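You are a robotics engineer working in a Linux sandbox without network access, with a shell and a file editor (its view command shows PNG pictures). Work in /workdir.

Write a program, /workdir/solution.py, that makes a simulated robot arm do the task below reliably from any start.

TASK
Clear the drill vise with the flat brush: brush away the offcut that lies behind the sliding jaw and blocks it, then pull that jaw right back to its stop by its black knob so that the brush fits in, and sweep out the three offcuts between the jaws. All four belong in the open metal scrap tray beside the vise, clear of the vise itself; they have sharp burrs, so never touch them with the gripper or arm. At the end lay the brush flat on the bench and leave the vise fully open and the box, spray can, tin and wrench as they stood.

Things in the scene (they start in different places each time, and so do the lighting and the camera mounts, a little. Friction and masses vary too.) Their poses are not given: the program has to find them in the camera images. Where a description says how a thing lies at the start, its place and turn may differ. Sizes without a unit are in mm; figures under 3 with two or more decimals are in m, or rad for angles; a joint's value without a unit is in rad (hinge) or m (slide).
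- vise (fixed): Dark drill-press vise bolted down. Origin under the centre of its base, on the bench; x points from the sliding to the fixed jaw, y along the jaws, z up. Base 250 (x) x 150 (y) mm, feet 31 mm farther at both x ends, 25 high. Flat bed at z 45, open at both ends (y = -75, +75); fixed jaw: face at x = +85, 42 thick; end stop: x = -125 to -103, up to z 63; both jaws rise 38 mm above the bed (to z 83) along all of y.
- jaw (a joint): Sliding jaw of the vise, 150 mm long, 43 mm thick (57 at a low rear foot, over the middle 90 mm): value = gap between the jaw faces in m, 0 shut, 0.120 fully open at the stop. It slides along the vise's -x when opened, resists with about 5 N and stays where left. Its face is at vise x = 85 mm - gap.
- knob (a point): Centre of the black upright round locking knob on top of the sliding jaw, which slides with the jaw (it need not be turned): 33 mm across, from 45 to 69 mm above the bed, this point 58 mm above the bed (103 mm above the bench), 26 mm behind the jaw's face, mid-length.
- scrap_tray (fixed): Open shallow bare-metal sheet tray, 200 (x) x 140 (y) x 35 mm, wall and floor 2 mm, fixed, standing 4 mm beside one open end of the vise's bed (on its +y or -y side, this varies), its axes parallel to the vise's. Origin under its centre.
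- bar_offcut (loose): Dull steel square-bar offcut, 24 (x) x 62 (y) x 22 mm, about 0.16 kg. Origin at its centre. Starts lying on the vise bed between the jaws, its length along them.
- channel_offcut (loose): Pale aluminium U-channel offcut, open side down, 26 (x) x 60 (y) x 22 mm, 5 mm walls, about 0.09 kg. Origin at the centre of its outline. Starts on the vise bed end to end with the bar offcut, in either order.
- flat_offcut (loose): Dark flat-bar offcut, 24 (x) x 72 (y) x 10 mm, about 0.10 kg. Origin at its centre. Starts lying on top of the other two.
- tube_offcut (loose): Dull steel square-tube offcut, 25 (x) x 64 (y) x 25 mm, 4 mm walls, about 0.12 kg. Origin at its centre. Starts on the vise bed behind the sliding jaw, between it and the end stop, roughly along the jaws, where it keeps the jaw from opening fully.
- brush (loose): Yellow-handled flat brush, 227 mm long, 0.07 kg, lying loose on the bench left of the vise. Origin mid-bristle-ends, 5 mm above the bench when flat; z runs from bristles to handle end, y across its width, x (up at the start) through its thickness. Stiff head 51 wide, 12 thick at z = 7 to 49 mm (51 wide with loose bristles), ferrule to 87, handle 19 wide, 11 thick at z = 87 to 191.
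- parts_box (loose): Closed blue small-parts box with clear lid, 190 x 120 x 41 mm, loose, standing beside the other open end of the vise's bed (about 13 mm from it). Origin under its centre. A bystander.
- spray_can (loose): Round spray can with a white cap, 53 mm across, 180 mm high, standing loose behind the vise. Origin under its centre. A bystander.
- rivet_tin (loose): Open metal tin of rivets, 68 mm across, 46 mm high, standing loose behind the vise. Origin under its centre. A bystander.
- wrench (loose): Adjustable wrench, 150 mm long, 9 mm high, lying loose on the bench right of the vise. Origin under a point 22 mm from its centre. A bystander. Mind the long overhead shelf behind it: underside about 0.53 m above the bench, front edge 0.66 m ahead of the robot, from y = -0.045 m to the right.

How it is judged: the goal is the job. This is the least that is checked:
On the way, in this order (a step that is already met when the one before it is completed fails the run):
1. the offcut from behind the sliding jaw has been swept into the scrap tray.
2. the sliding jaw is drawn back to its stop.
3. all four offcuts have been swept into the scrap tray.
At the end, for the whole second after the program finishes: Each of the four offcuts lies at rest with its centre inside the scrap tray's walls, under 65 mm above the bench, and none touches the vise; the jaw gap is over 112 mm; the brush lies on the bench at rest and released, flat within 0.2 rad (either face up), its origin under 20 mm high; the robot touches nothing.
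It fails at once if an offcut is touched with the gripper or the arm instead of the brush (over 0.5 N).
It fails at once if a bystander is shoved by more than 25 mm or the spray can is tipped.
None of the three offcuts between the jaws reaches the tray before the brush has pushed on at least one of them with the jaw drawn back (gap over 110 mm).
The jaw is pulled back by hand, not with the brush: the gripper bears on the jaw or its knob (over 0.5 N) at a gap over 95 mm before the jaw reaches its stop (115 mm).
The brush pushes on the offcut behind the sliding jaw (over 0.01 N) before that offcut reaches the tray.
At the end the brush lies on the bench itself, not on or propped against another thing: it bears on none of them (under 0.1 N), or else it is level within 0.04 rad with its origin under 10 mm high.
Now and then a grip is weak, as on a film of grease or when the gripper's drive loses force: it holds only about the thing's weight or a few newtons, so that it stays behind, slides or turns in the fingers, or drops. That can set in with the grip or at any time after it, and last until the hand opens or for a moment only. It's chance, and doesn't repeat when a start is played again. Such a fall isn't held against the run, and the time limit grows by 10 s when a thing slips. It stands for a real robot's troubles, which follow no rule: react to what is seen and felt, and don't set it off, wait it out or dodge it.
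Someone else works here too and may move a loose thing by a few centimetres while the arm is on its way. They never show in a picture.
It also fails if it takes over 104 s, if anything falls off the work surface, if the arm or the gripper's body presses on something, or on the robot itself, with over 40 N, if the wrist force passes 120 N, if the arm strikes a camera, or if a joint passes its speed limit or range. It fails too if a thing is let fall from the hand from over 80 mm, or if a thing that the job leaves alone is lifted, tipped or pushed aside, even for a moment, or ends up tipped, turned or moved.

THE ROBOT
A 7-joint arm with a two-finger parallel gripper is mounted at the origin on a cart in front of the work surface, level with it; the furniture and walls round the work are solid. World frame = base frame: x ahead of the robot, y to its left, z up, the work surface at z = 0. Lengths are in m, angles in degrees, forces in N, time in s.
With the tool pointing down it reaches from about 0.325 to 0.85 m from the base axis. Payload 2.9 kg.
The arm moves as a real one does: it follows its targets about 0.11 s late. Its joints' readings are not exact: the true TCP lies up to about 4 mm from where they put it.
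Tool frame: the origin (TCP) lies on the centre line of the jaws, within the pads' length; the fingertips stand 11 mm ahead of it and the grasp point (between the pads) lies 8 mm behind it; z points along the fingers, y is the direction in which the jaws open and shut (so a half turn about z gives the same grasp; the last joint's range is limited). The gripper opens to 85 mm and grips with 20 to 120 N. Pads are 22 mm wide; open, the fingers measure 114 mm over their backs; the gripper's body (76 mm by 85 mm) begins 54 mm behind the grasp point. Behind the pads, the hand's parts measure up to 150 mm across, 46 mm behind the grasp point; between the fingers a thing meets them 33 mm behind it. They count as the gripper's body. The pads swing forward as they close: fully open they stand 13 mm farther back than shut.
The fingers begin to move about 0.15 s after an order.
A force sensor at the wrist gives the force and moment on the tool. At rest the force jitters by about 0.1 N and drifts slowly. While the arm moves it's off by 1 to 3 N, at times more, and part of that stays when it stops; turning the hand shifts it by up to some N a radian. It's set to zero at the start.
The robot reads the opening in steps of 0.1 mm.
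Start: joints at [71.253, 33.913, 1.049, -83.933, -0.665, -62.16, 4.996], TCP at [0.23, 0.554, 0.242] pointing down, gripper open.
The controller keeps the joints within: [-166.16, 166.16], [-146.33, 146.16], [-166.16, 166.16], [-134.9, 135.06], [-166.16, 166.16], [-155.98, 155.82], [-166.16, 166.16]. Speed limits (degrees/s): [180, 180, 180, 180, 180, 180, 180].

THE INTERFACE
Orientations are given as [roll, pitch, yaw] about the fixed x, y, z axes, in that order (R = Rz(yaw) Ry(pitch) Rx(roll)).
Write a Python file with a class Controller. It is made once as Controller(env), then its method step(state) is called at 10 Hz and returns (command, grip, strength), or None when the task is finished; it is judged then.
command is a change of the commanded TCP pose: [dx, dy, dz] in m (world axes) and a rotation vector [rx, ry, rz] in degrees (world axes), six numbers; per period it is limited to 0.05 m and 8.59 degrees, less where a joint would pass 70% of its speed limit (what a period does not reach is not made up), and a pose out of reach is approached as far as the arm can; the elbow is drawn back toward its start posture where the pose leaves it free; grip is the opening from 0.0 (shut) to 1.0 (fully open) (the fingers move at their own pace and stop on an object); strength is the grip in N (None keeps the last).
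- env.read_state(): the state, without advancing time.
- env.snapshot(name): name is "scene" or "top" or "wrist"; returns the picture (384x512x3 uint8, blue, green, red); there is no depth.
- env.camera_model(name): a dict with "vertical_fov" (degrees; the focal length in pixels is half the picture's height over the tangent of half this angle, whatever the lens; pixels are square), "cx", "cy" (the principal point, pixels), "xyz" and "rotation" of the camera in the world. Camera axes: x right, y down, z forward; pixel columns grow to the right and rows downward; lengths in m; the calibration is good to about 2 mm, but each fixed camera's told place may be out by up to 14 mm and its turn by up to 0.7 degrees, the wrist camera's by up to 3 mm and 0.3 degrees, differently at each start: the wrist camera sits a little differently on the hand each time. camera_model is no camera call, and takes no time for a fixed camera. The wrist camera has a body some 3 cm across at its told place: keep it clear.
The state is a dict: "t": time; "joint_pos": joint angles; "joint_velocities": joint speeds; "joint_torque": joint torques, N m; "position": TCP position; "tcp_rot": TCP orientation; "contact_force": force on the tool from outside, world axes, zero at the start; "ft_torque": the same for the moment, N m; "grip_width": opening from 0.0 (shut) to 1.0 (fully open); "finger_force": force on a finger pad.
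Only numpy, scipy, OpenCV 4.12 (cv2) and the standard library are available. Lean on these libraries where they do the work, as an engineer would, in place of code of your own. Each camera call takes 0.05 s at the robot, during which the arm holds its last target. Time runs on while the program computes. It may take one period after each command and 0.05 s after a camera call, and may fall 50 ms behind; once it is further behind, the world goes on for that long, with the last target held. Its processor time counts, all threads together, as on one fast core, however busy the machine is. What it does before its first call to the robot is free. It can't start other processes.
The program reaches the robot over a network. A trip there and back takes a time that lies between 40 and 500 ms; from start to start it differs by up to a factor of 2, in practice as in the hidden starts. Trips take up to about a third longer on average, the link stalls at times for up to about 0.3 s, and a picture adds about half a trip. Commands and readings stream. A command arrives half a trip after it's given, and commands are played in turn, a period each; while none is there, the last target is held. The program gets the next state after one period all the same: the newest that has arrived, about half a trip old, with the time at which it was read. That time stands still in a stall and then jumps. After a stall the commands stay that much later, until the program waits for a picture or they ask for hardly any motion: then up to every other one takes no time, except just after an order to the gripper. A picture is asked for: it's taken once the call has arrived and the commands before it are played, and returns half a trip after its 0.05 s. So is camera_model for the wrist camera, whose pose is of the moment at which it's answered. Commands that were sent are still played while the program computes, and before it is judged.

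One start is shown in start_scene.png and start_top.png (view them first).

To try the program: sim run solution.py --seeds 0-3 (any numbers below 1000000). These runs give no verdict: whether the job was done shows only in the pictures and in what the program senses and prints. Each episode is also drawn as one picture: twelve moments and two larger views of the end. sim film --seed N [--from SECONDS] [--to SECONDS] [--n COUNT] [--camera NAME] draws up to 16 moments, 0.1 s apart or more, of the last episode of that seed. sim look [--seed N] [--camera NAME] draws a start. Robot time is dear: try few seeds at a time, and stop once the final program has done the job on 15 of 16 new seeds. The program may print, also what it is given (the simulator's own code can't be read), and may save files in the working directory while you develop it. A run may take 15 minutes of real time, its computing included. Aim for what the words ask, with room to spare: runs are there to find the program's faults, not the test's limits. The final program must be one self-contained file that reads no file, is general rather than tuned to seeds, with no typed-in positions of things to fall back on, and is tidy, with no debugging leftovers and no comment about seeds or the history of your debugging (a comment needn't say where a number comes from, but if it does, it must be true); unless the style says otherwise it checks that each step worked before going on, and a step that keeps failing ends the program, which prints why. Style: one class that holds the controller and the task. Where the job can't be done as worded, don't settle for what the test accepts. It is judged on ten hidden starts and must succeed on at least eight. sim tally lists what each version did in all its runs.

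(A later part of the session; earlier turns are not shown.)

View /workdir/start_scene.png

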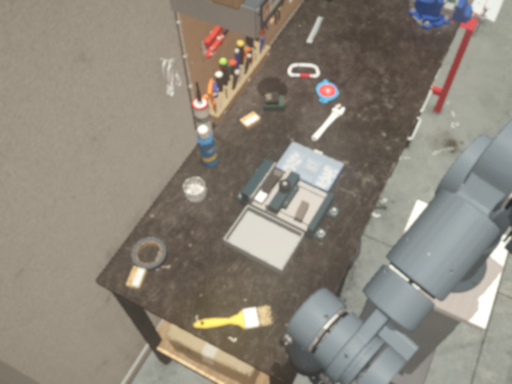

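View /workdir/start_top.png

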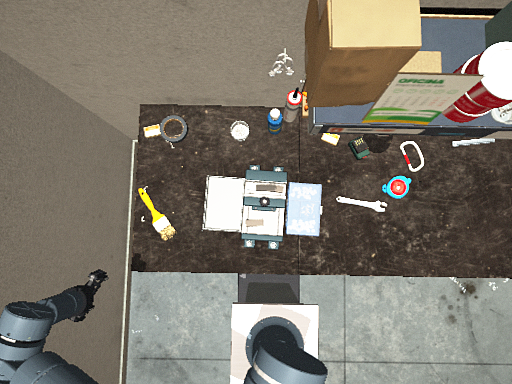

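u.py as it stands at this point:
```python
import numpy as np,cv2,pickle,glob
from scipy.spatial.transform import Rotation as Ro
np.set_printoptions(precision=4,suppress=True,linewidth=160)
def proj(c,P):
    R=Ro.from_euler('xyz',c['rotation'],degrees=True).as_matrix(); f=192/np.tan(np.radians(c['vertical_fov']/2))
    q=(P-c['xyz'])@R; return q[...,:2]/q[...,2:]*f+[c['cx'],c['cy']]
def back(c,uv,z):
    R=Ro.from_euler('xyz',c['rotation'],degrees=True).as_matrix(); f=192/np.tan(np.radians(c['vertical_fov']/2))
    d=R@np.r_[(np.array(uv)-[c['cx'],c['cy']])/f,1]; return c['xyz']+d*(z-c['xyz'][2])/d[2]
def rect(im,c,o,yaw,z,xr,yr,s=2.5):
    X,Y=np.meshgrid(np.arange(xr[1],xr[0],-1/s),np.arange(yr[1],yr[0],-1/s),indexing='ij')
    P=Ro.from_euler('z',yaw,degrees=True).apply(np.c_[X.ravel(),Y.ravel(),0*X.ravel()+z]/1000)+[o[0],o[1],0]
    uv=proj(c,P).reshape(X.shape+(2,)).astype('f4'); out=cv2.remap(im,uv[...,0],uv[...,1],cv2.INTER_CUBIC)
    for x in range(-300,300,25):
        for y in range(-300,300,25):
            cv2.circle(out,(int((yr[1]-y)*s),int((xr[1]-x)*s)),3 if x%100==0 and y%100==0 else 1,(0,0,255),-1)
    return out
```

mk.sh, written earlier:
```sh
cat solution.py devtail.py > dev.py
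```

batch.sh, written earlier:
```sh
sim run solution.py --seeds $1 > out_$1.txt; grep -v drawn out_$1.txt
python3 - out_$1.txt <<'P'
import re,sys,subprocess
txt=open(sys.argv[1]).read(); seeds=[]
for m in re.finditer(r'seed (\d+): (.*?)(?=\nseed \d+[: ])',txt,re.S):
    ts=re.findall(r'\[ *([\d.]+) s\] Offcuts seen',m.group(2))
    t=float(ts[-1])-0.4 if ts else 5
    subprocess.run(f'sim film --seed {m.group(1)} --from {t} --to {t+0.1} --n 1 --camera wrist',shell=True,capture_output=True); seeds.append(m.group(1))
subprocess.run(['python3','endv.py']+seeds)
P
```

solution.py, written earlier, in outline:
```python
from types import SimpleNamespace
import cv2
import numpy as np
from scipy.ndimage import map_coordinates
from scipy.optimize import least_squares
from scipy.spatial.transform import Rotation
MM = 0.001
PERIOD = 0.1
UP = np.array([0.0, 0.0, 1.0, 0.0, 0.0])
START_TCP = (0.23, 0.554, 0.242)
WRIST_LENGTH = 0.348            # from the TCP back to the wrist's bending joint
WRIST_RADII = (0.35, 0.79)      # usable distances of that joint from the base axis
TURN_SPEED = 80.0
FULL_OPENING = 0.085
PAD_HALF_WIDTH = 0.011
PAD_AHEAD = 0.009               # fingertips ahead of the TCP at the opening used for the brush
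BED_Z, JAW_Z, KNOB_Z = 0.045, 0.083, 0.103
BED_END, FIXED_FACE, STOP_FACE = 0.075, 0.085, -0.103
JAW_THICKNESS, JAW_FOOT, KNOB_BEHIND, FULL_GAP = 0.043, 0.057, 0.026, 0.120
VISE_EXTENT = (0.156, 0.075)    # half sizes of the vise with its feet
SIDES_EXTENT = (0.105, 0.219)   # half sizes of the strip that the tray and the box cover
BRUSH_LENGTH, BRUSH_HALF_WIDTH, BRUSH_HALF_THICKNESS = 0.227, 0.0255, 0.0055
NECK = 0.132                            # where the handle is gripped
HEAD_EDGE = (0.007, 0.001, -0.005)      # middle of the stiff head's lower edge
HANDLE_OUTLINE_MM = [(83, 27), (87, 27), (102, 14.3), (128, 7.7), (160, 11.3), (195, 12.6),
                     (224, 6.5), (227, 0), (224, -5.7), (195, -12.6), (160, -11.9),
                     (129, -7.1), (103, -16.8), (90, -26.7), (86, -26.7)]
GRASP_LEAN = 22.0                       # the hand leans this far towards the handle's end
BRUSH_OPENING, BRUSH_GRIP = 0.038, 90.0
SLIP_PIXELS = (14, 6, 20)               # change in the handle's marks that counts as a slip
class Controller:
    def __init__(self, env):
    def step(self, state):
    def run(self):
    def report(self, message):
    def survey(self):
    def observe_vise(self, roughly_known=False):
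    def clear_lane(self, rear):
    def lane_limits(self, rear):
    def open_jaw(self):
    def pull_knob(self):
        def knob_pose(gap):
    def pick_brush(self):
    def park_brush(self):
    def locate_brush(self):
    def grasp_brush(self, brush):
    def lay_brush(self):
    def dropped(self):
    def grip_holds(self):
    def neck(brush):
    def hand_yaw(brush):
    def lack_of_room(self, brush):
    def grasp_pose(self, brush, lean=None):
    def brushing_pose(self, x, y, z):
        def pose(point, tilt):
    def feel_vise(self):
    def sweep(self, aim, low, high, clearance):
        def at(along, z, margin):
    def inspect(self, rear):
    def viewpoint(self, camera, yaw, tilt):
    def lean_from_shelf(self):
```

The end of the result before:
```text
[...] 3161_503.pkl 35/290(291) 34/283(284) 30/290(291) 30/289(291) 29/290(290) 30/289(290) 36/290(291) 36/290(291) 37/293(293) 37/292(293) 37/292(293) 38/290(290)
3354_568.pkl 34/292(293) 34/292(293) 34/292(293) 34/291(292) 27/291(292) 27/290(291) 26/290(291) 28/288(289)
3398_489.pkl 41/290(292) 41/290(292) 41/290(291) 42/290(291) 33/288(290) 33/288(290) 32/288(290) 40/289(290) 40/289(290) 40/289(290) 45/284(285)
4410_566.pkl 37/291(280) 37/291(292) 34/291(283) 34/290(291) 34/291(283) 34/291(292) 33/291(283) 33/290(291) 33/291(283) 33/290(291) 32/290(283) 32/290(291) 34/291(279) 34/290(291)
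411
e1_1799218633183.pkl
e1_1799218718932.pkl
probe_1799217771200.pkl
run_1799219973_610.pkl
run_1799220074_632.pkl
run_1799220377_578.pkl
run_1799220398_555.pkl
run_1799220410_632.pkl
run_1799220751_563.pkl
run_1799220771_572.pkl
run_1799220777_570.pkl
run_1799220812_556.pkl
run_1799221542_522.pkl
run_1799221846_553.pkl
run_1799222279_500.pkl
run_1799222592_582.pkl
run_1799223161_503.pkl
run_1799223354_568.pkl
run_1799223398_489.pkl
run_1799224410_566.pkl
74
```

```bash
cd /workdir && cat > t_z.py <<'E'
import cv2,glob,numpy as np,pickle
from types import SimpleNamespace
from solution import Controller as C
from v17 import Controller as O
c=C(None);o=O(None);R=[]
for f in sorted(glob.glob('d/run_*.pkl')):
    try: log,views=pickle.load(open(f,'rb'))
    except Exception as e: continue
    for i,v in enumerate(views):
        if v['name']!='wrist' or not v['tag'].endswith(('pick_brush','park_brush')): continue
        a=c.find_brush(v['view']);b=o.find_brush(v['view'])
        if a is None or b is None: continue
        a=c.fit_brush([(v['view'],a.outline)],a,4);b=o.fit_brush([(v['view'],b.outline)],b,4)
        R.append((a.pos[2]*1000,b.pos[2]*1000,a.misfit,b.misfit))
R=np.array(R);R=R[R[:,1]<18]
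print(len(R));print(R.mean(0),R.min(0),R.max(0),sep='\n')
E
python3 t_z.py
```

```text
79
[1.51734796 0.74018943 0.46932443 0.53753743]
[-61.74743849 -60.46113284   0.31183062   0.36592384]
[17.9367923  17.4636962   1.96622277  2.02922297]
```

```bash
cd /workdir && cat >> t_z.py <<'E'
R=R[R[:,1]>-20];print(np.percentile(R[:,0],[0,10,50,90,97,100]).round(1),np.percentile(R[:,1],[0,10,50,90,97,100]).round(1),(R[:,0]-R[:,1]).max())
E
python3 t_z.py | tail -1
```

```text
[-7.8  0.2  2.8  6.2  7.4 17.9] [-9.9 -0.7  1.8  5.7  6.9 17.5] 2.84910257322952
```

```bash
cd /workdir && sim run solution.py --seeds 104 | grep -v drawn; sh batch.sh 108-111
```

View /workdir/e.png

```text
seed 104: ran (61.86 s, 0.24 s of it while the program computed)
  peaks (forces smoothed over 0.04 s; joint_speed as a share of its limit): {'wrist_N': 38.07, 'joint_speed': 0.42}
  printed:
    [ 23.4 s] Offcuts seen behind the sliding jaw after stroke 1: 0.
    [ 36.6 s] The jaw is at its stop, with a gap of 120 mm.
    [ 55.2 s] Offcuts seen between the jaws after stroke 1: 0.
    [ 60.5 s] Done: the bed is clear, the vise is open and the brush lies on the bench.
1 run
seed 108: ran (50.48 s, 0.24 s of it while the program computed)
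  peaks (forces smoothed over 0.04 s; joint_speed as a share of its limit): {'wrist_N': 18.48, 'joint_speed': 0.47}; upsets: ['brush was moved 27 mm at 5.3 s']
  printed:
    [ 22.2 s] Offcuts seen behind the sliding jaw after stroke 1: 2.
    [ 29.8 s] Offcuts seen behind the sliding jaw after stroke 2: 2.
    [ 37.4 s] Offcuts seen behind the sliding jaw after stroke 3: 2.
    [ 45.0 s] Offcuts seen behind the sliding jaw after stroke 4: 1.
    [ 49.1 s] Stopped: the bed behind the sliding jaw could not be cleared.
seed 109: ran (61.08 s, 0.12 s of it while the program computed)
  peaks (forces smoothed over 0.04 s; joint_speed as a share of its limit): {'wrist_N': 35.07, 'joint_speed': 0.41}
  printed:
    [ 23.1 s] Offcuts seen behind the sliding jaw after stroke 1: 0.
    [ 36.2 s] The jaw is at its stop, with a gap of 120 mm.
    [ 54.5 s] Offcuts seen between the jaws after stroke 1: 0.
    [ 59.7 s] Done: the bed is clear, the vise is open and the brush lies on the bench.
seed 110: ran (63.47 s, 0.18 s of it while the program computed)
  peaks (forces smoothed over 0.04 s; joint_speed as a share of its limit): {'wrist_N': 49.8, 'joint_speed': 0.53}
  printed:
    [ 23.8 s] Offcuts seen behind the sliding jaw after stroke 1: 0.
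    [ 39.3 s] The jaw is at its stop, with a gap of 120 mm.
    [ 58.1 s] Offcuts seen between the jaws after stroke 1: 0.
    [ 62.1 s] Done: the bed is clear, the vise is open and the brush lies on the bench.
seed 111: ran (85.54 s, 0.21 s of it while the program computed)
  peaks (forces smoothed over 0.04 s; joint_speed as a share of its limit): {'wrist_N': 42.29, 'joint_speed': 0.47}
  printed:
    [ 23.9 s] Offcuts seen behind the sliding jaw after stroke 1: 0.
    [ 37.4 s] The jaw is at its stop, with a gap of 120 mm.
    [ 56.2 s] Offcuts seen between the jaws after stroke 1: 1.
    [ 63.8 s] Offcuts seen between the jaws after stroke 2: 1.
    [ 71.6 s] Offcuts seen between the jaws after stroke 3: 1.
    [ 79.4 s] Offcuts seen between the jaws after stroke 4: 1.
    [ 84.2 s] Stopped: the bed between the jaws could not be cleared.
4 run
```

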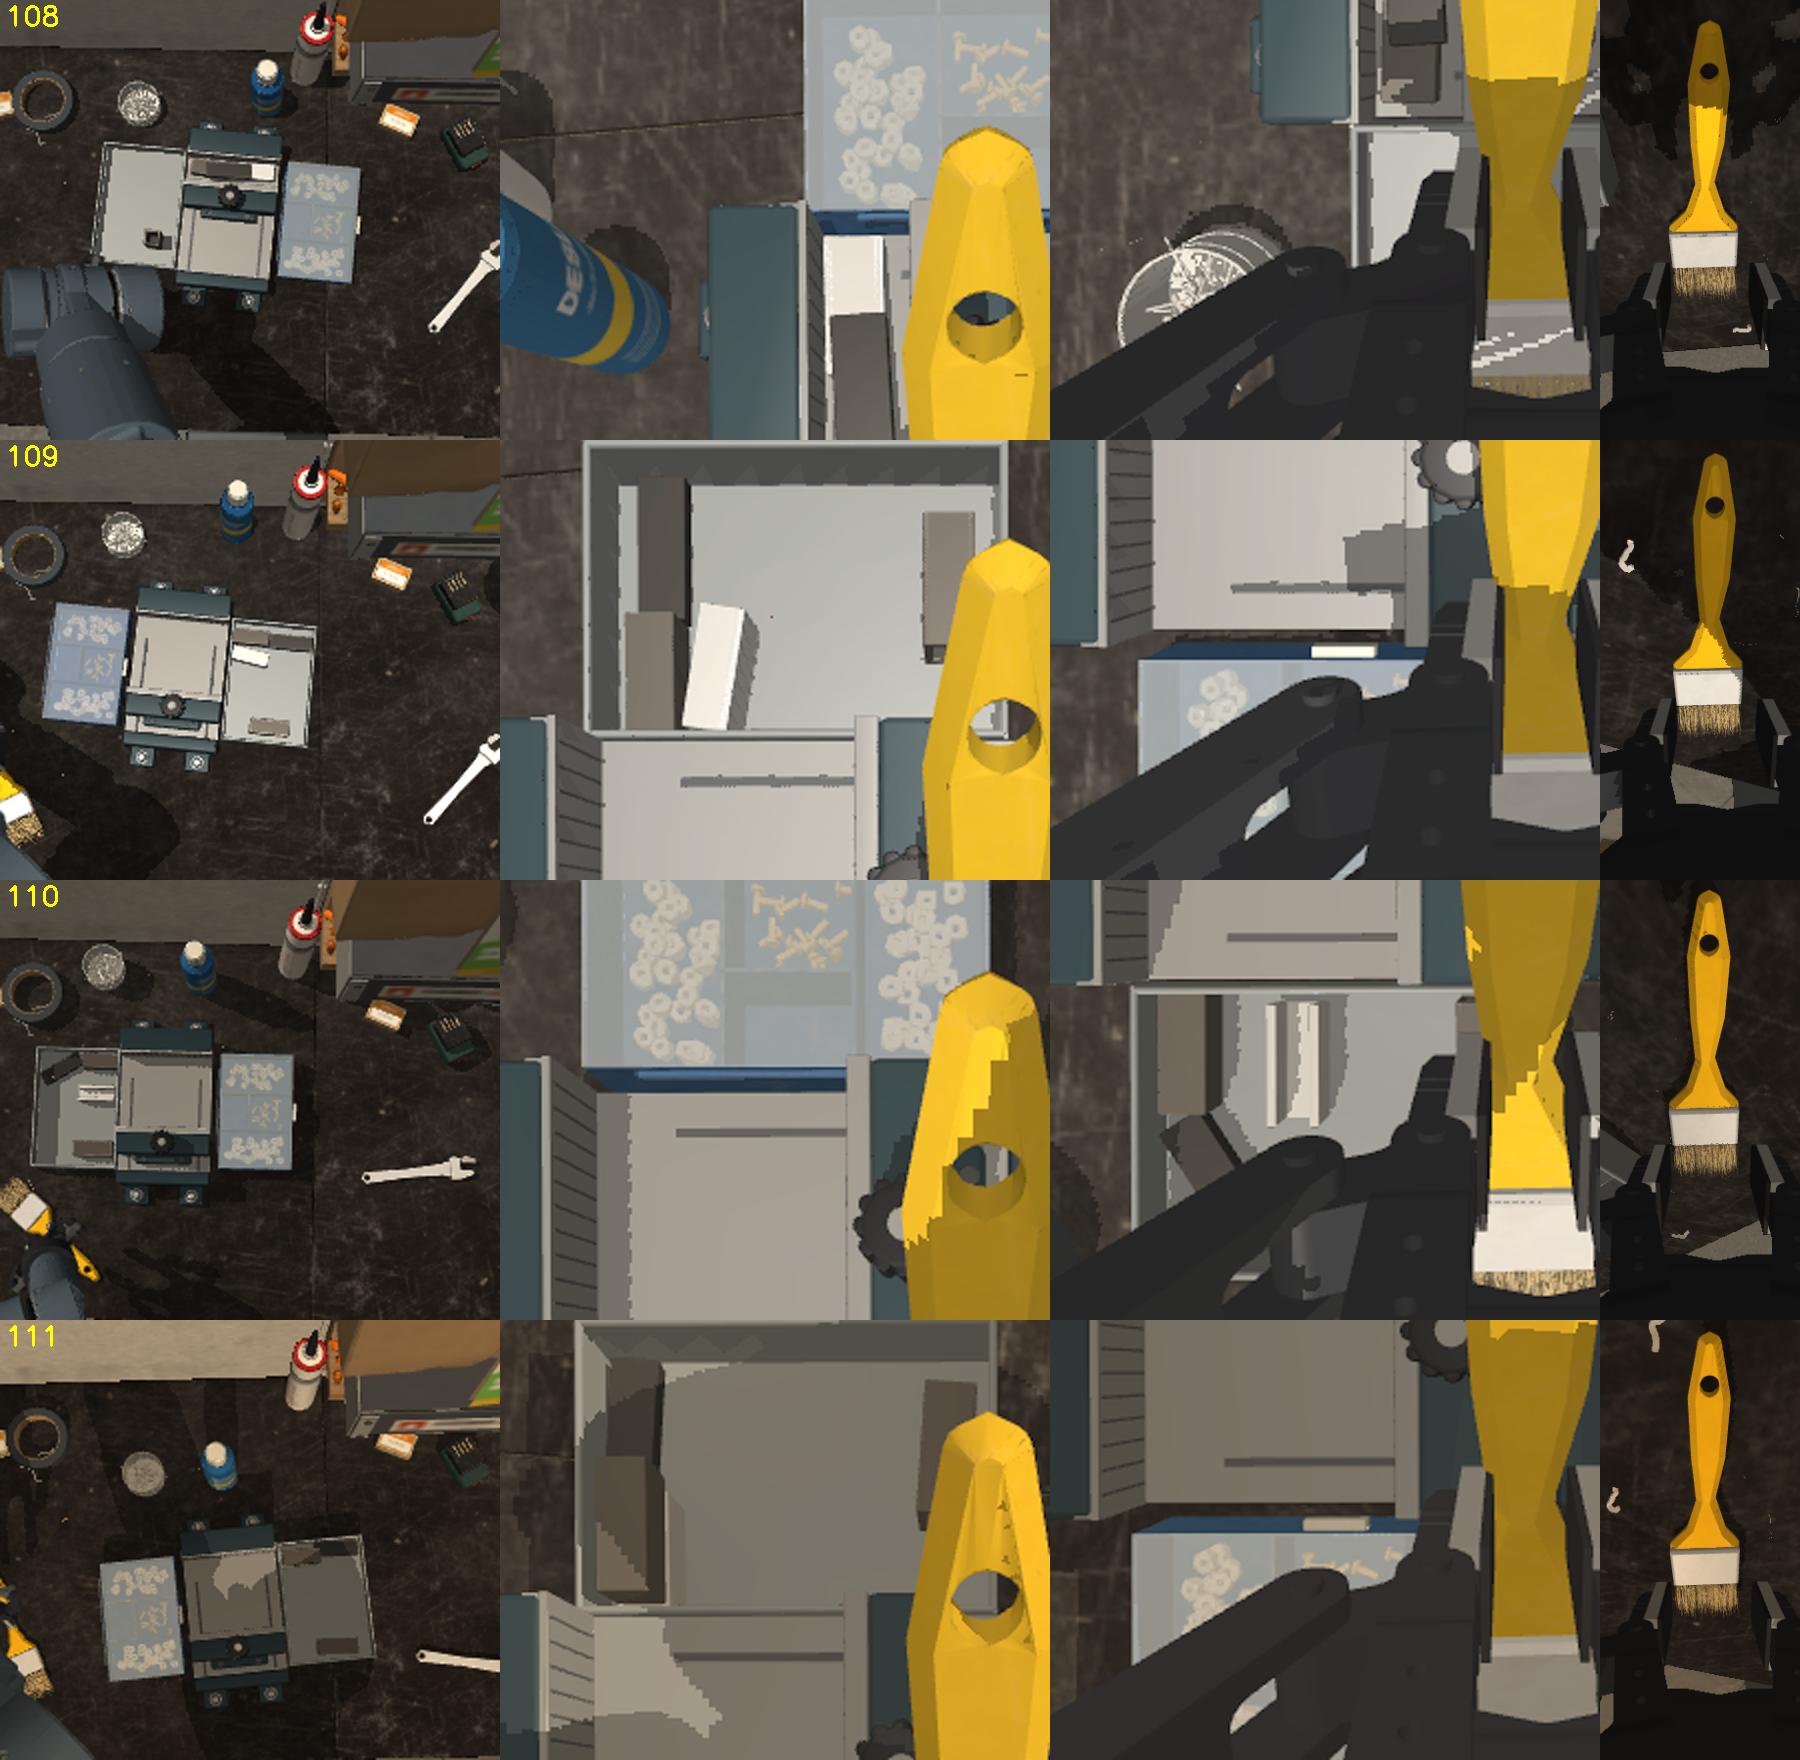

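```bash
cd /workdir && sh mk.sh && cp dev.py dev3.py && cat >> dev3.py <<'E'
_l=Controller.leftovers
def _lf(s,view,rear):
    r=_l(s,view,rear); return []
Controller.leftovers=_lf
E
sim run dev3.py --seeds 108,111 | grep -e seed -e leftovers -e peaks -e Done -e Stop| cut -c1-180; cat z.py; ls -t d | head -2
```

```text
seed 108: ran (59.88 s, 0.23 s of it while the program computed)
  peaks (forces smoothed over 0.04 s; joint_speed as a share of its limit): {'wrist_N': 58.79, 'joint_speed': 0.47}; upsets: ['brush was moved 27 mm at 5.0 s']
     22.6- 22.6   leftovers: [np.float64(-0.024053571428571438), np.float64(-0.029818181818181813)]
     54.5- 54.5   leftovers: []
    [ 58.5 s] Done: the bed is clear, the vise is open and the brush lies on the bench.
seed 111: ran (62.41 s, 0.32 s of it while the program computed)
  peaks (forces smoothed over 0.04 s; joint_speed as a share of its limit): {'wrist_N': 41.77, 'joint_speed': 0.47}
     24.0- 24.0   leftovers: []
     56.2- 56.2   leftovers: [np.float64(0.060970238095238105)]
    [ 61.0 s] Done: the bed is clear, the vise is open and the brush lies on the bench.
seed 108 drawn, picture: /workdir/pics/film_43_108.png
seed 111 drawn, picture: /workdir/pics/film_43_111.png
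import sys
from u import *
import solution as S
C=S.Controller(None);rows=[]
for k in sys.argv[1:]:
    log,vs=pickle.load(open(sorted(glob.glob('d/run*'))[int(k)],'rb'));r=[]
    for v in vs:
        if 'inspect' in v['tag'] or 'open_jaw' in v['tag']:
            C.vise=v['vise'];r.append(C.plan_view(v['view'],v['view'].image,C.on_vise(0,0,.045),C.vise.yaw,np.arange(.12,-.13,-.0005),C.vise.side*np.arange(-.1,.15,.0005)))
    rows.append(np.hstack((r+[r[0]*0]*4)[:4]))
cv2.imwrite('m.png',np.vstack(rows))
run_1799225066_610.pkl
run_1799225060_504.pkl
```

```bash
cd /workdir && python3 - <<'E'
from u import *
rows=[]
for k in (-2,-1):
    log,vs=pickle.load(open(sorted(glob.glob('d/run*'))[k],'rb'));r=[]
    for v in vs:
        if 'inspect' in v['tag'] or 'open_jaw' in v['tag']: r.append(v['view'].image)
    rows.append(np.hstack(r[:4]))
cv2.imwrite('m2.png',np.vstack(rows))
E
python3 z.py -2 -1
```

View /workdir/m2.png

View /workdir/m.png

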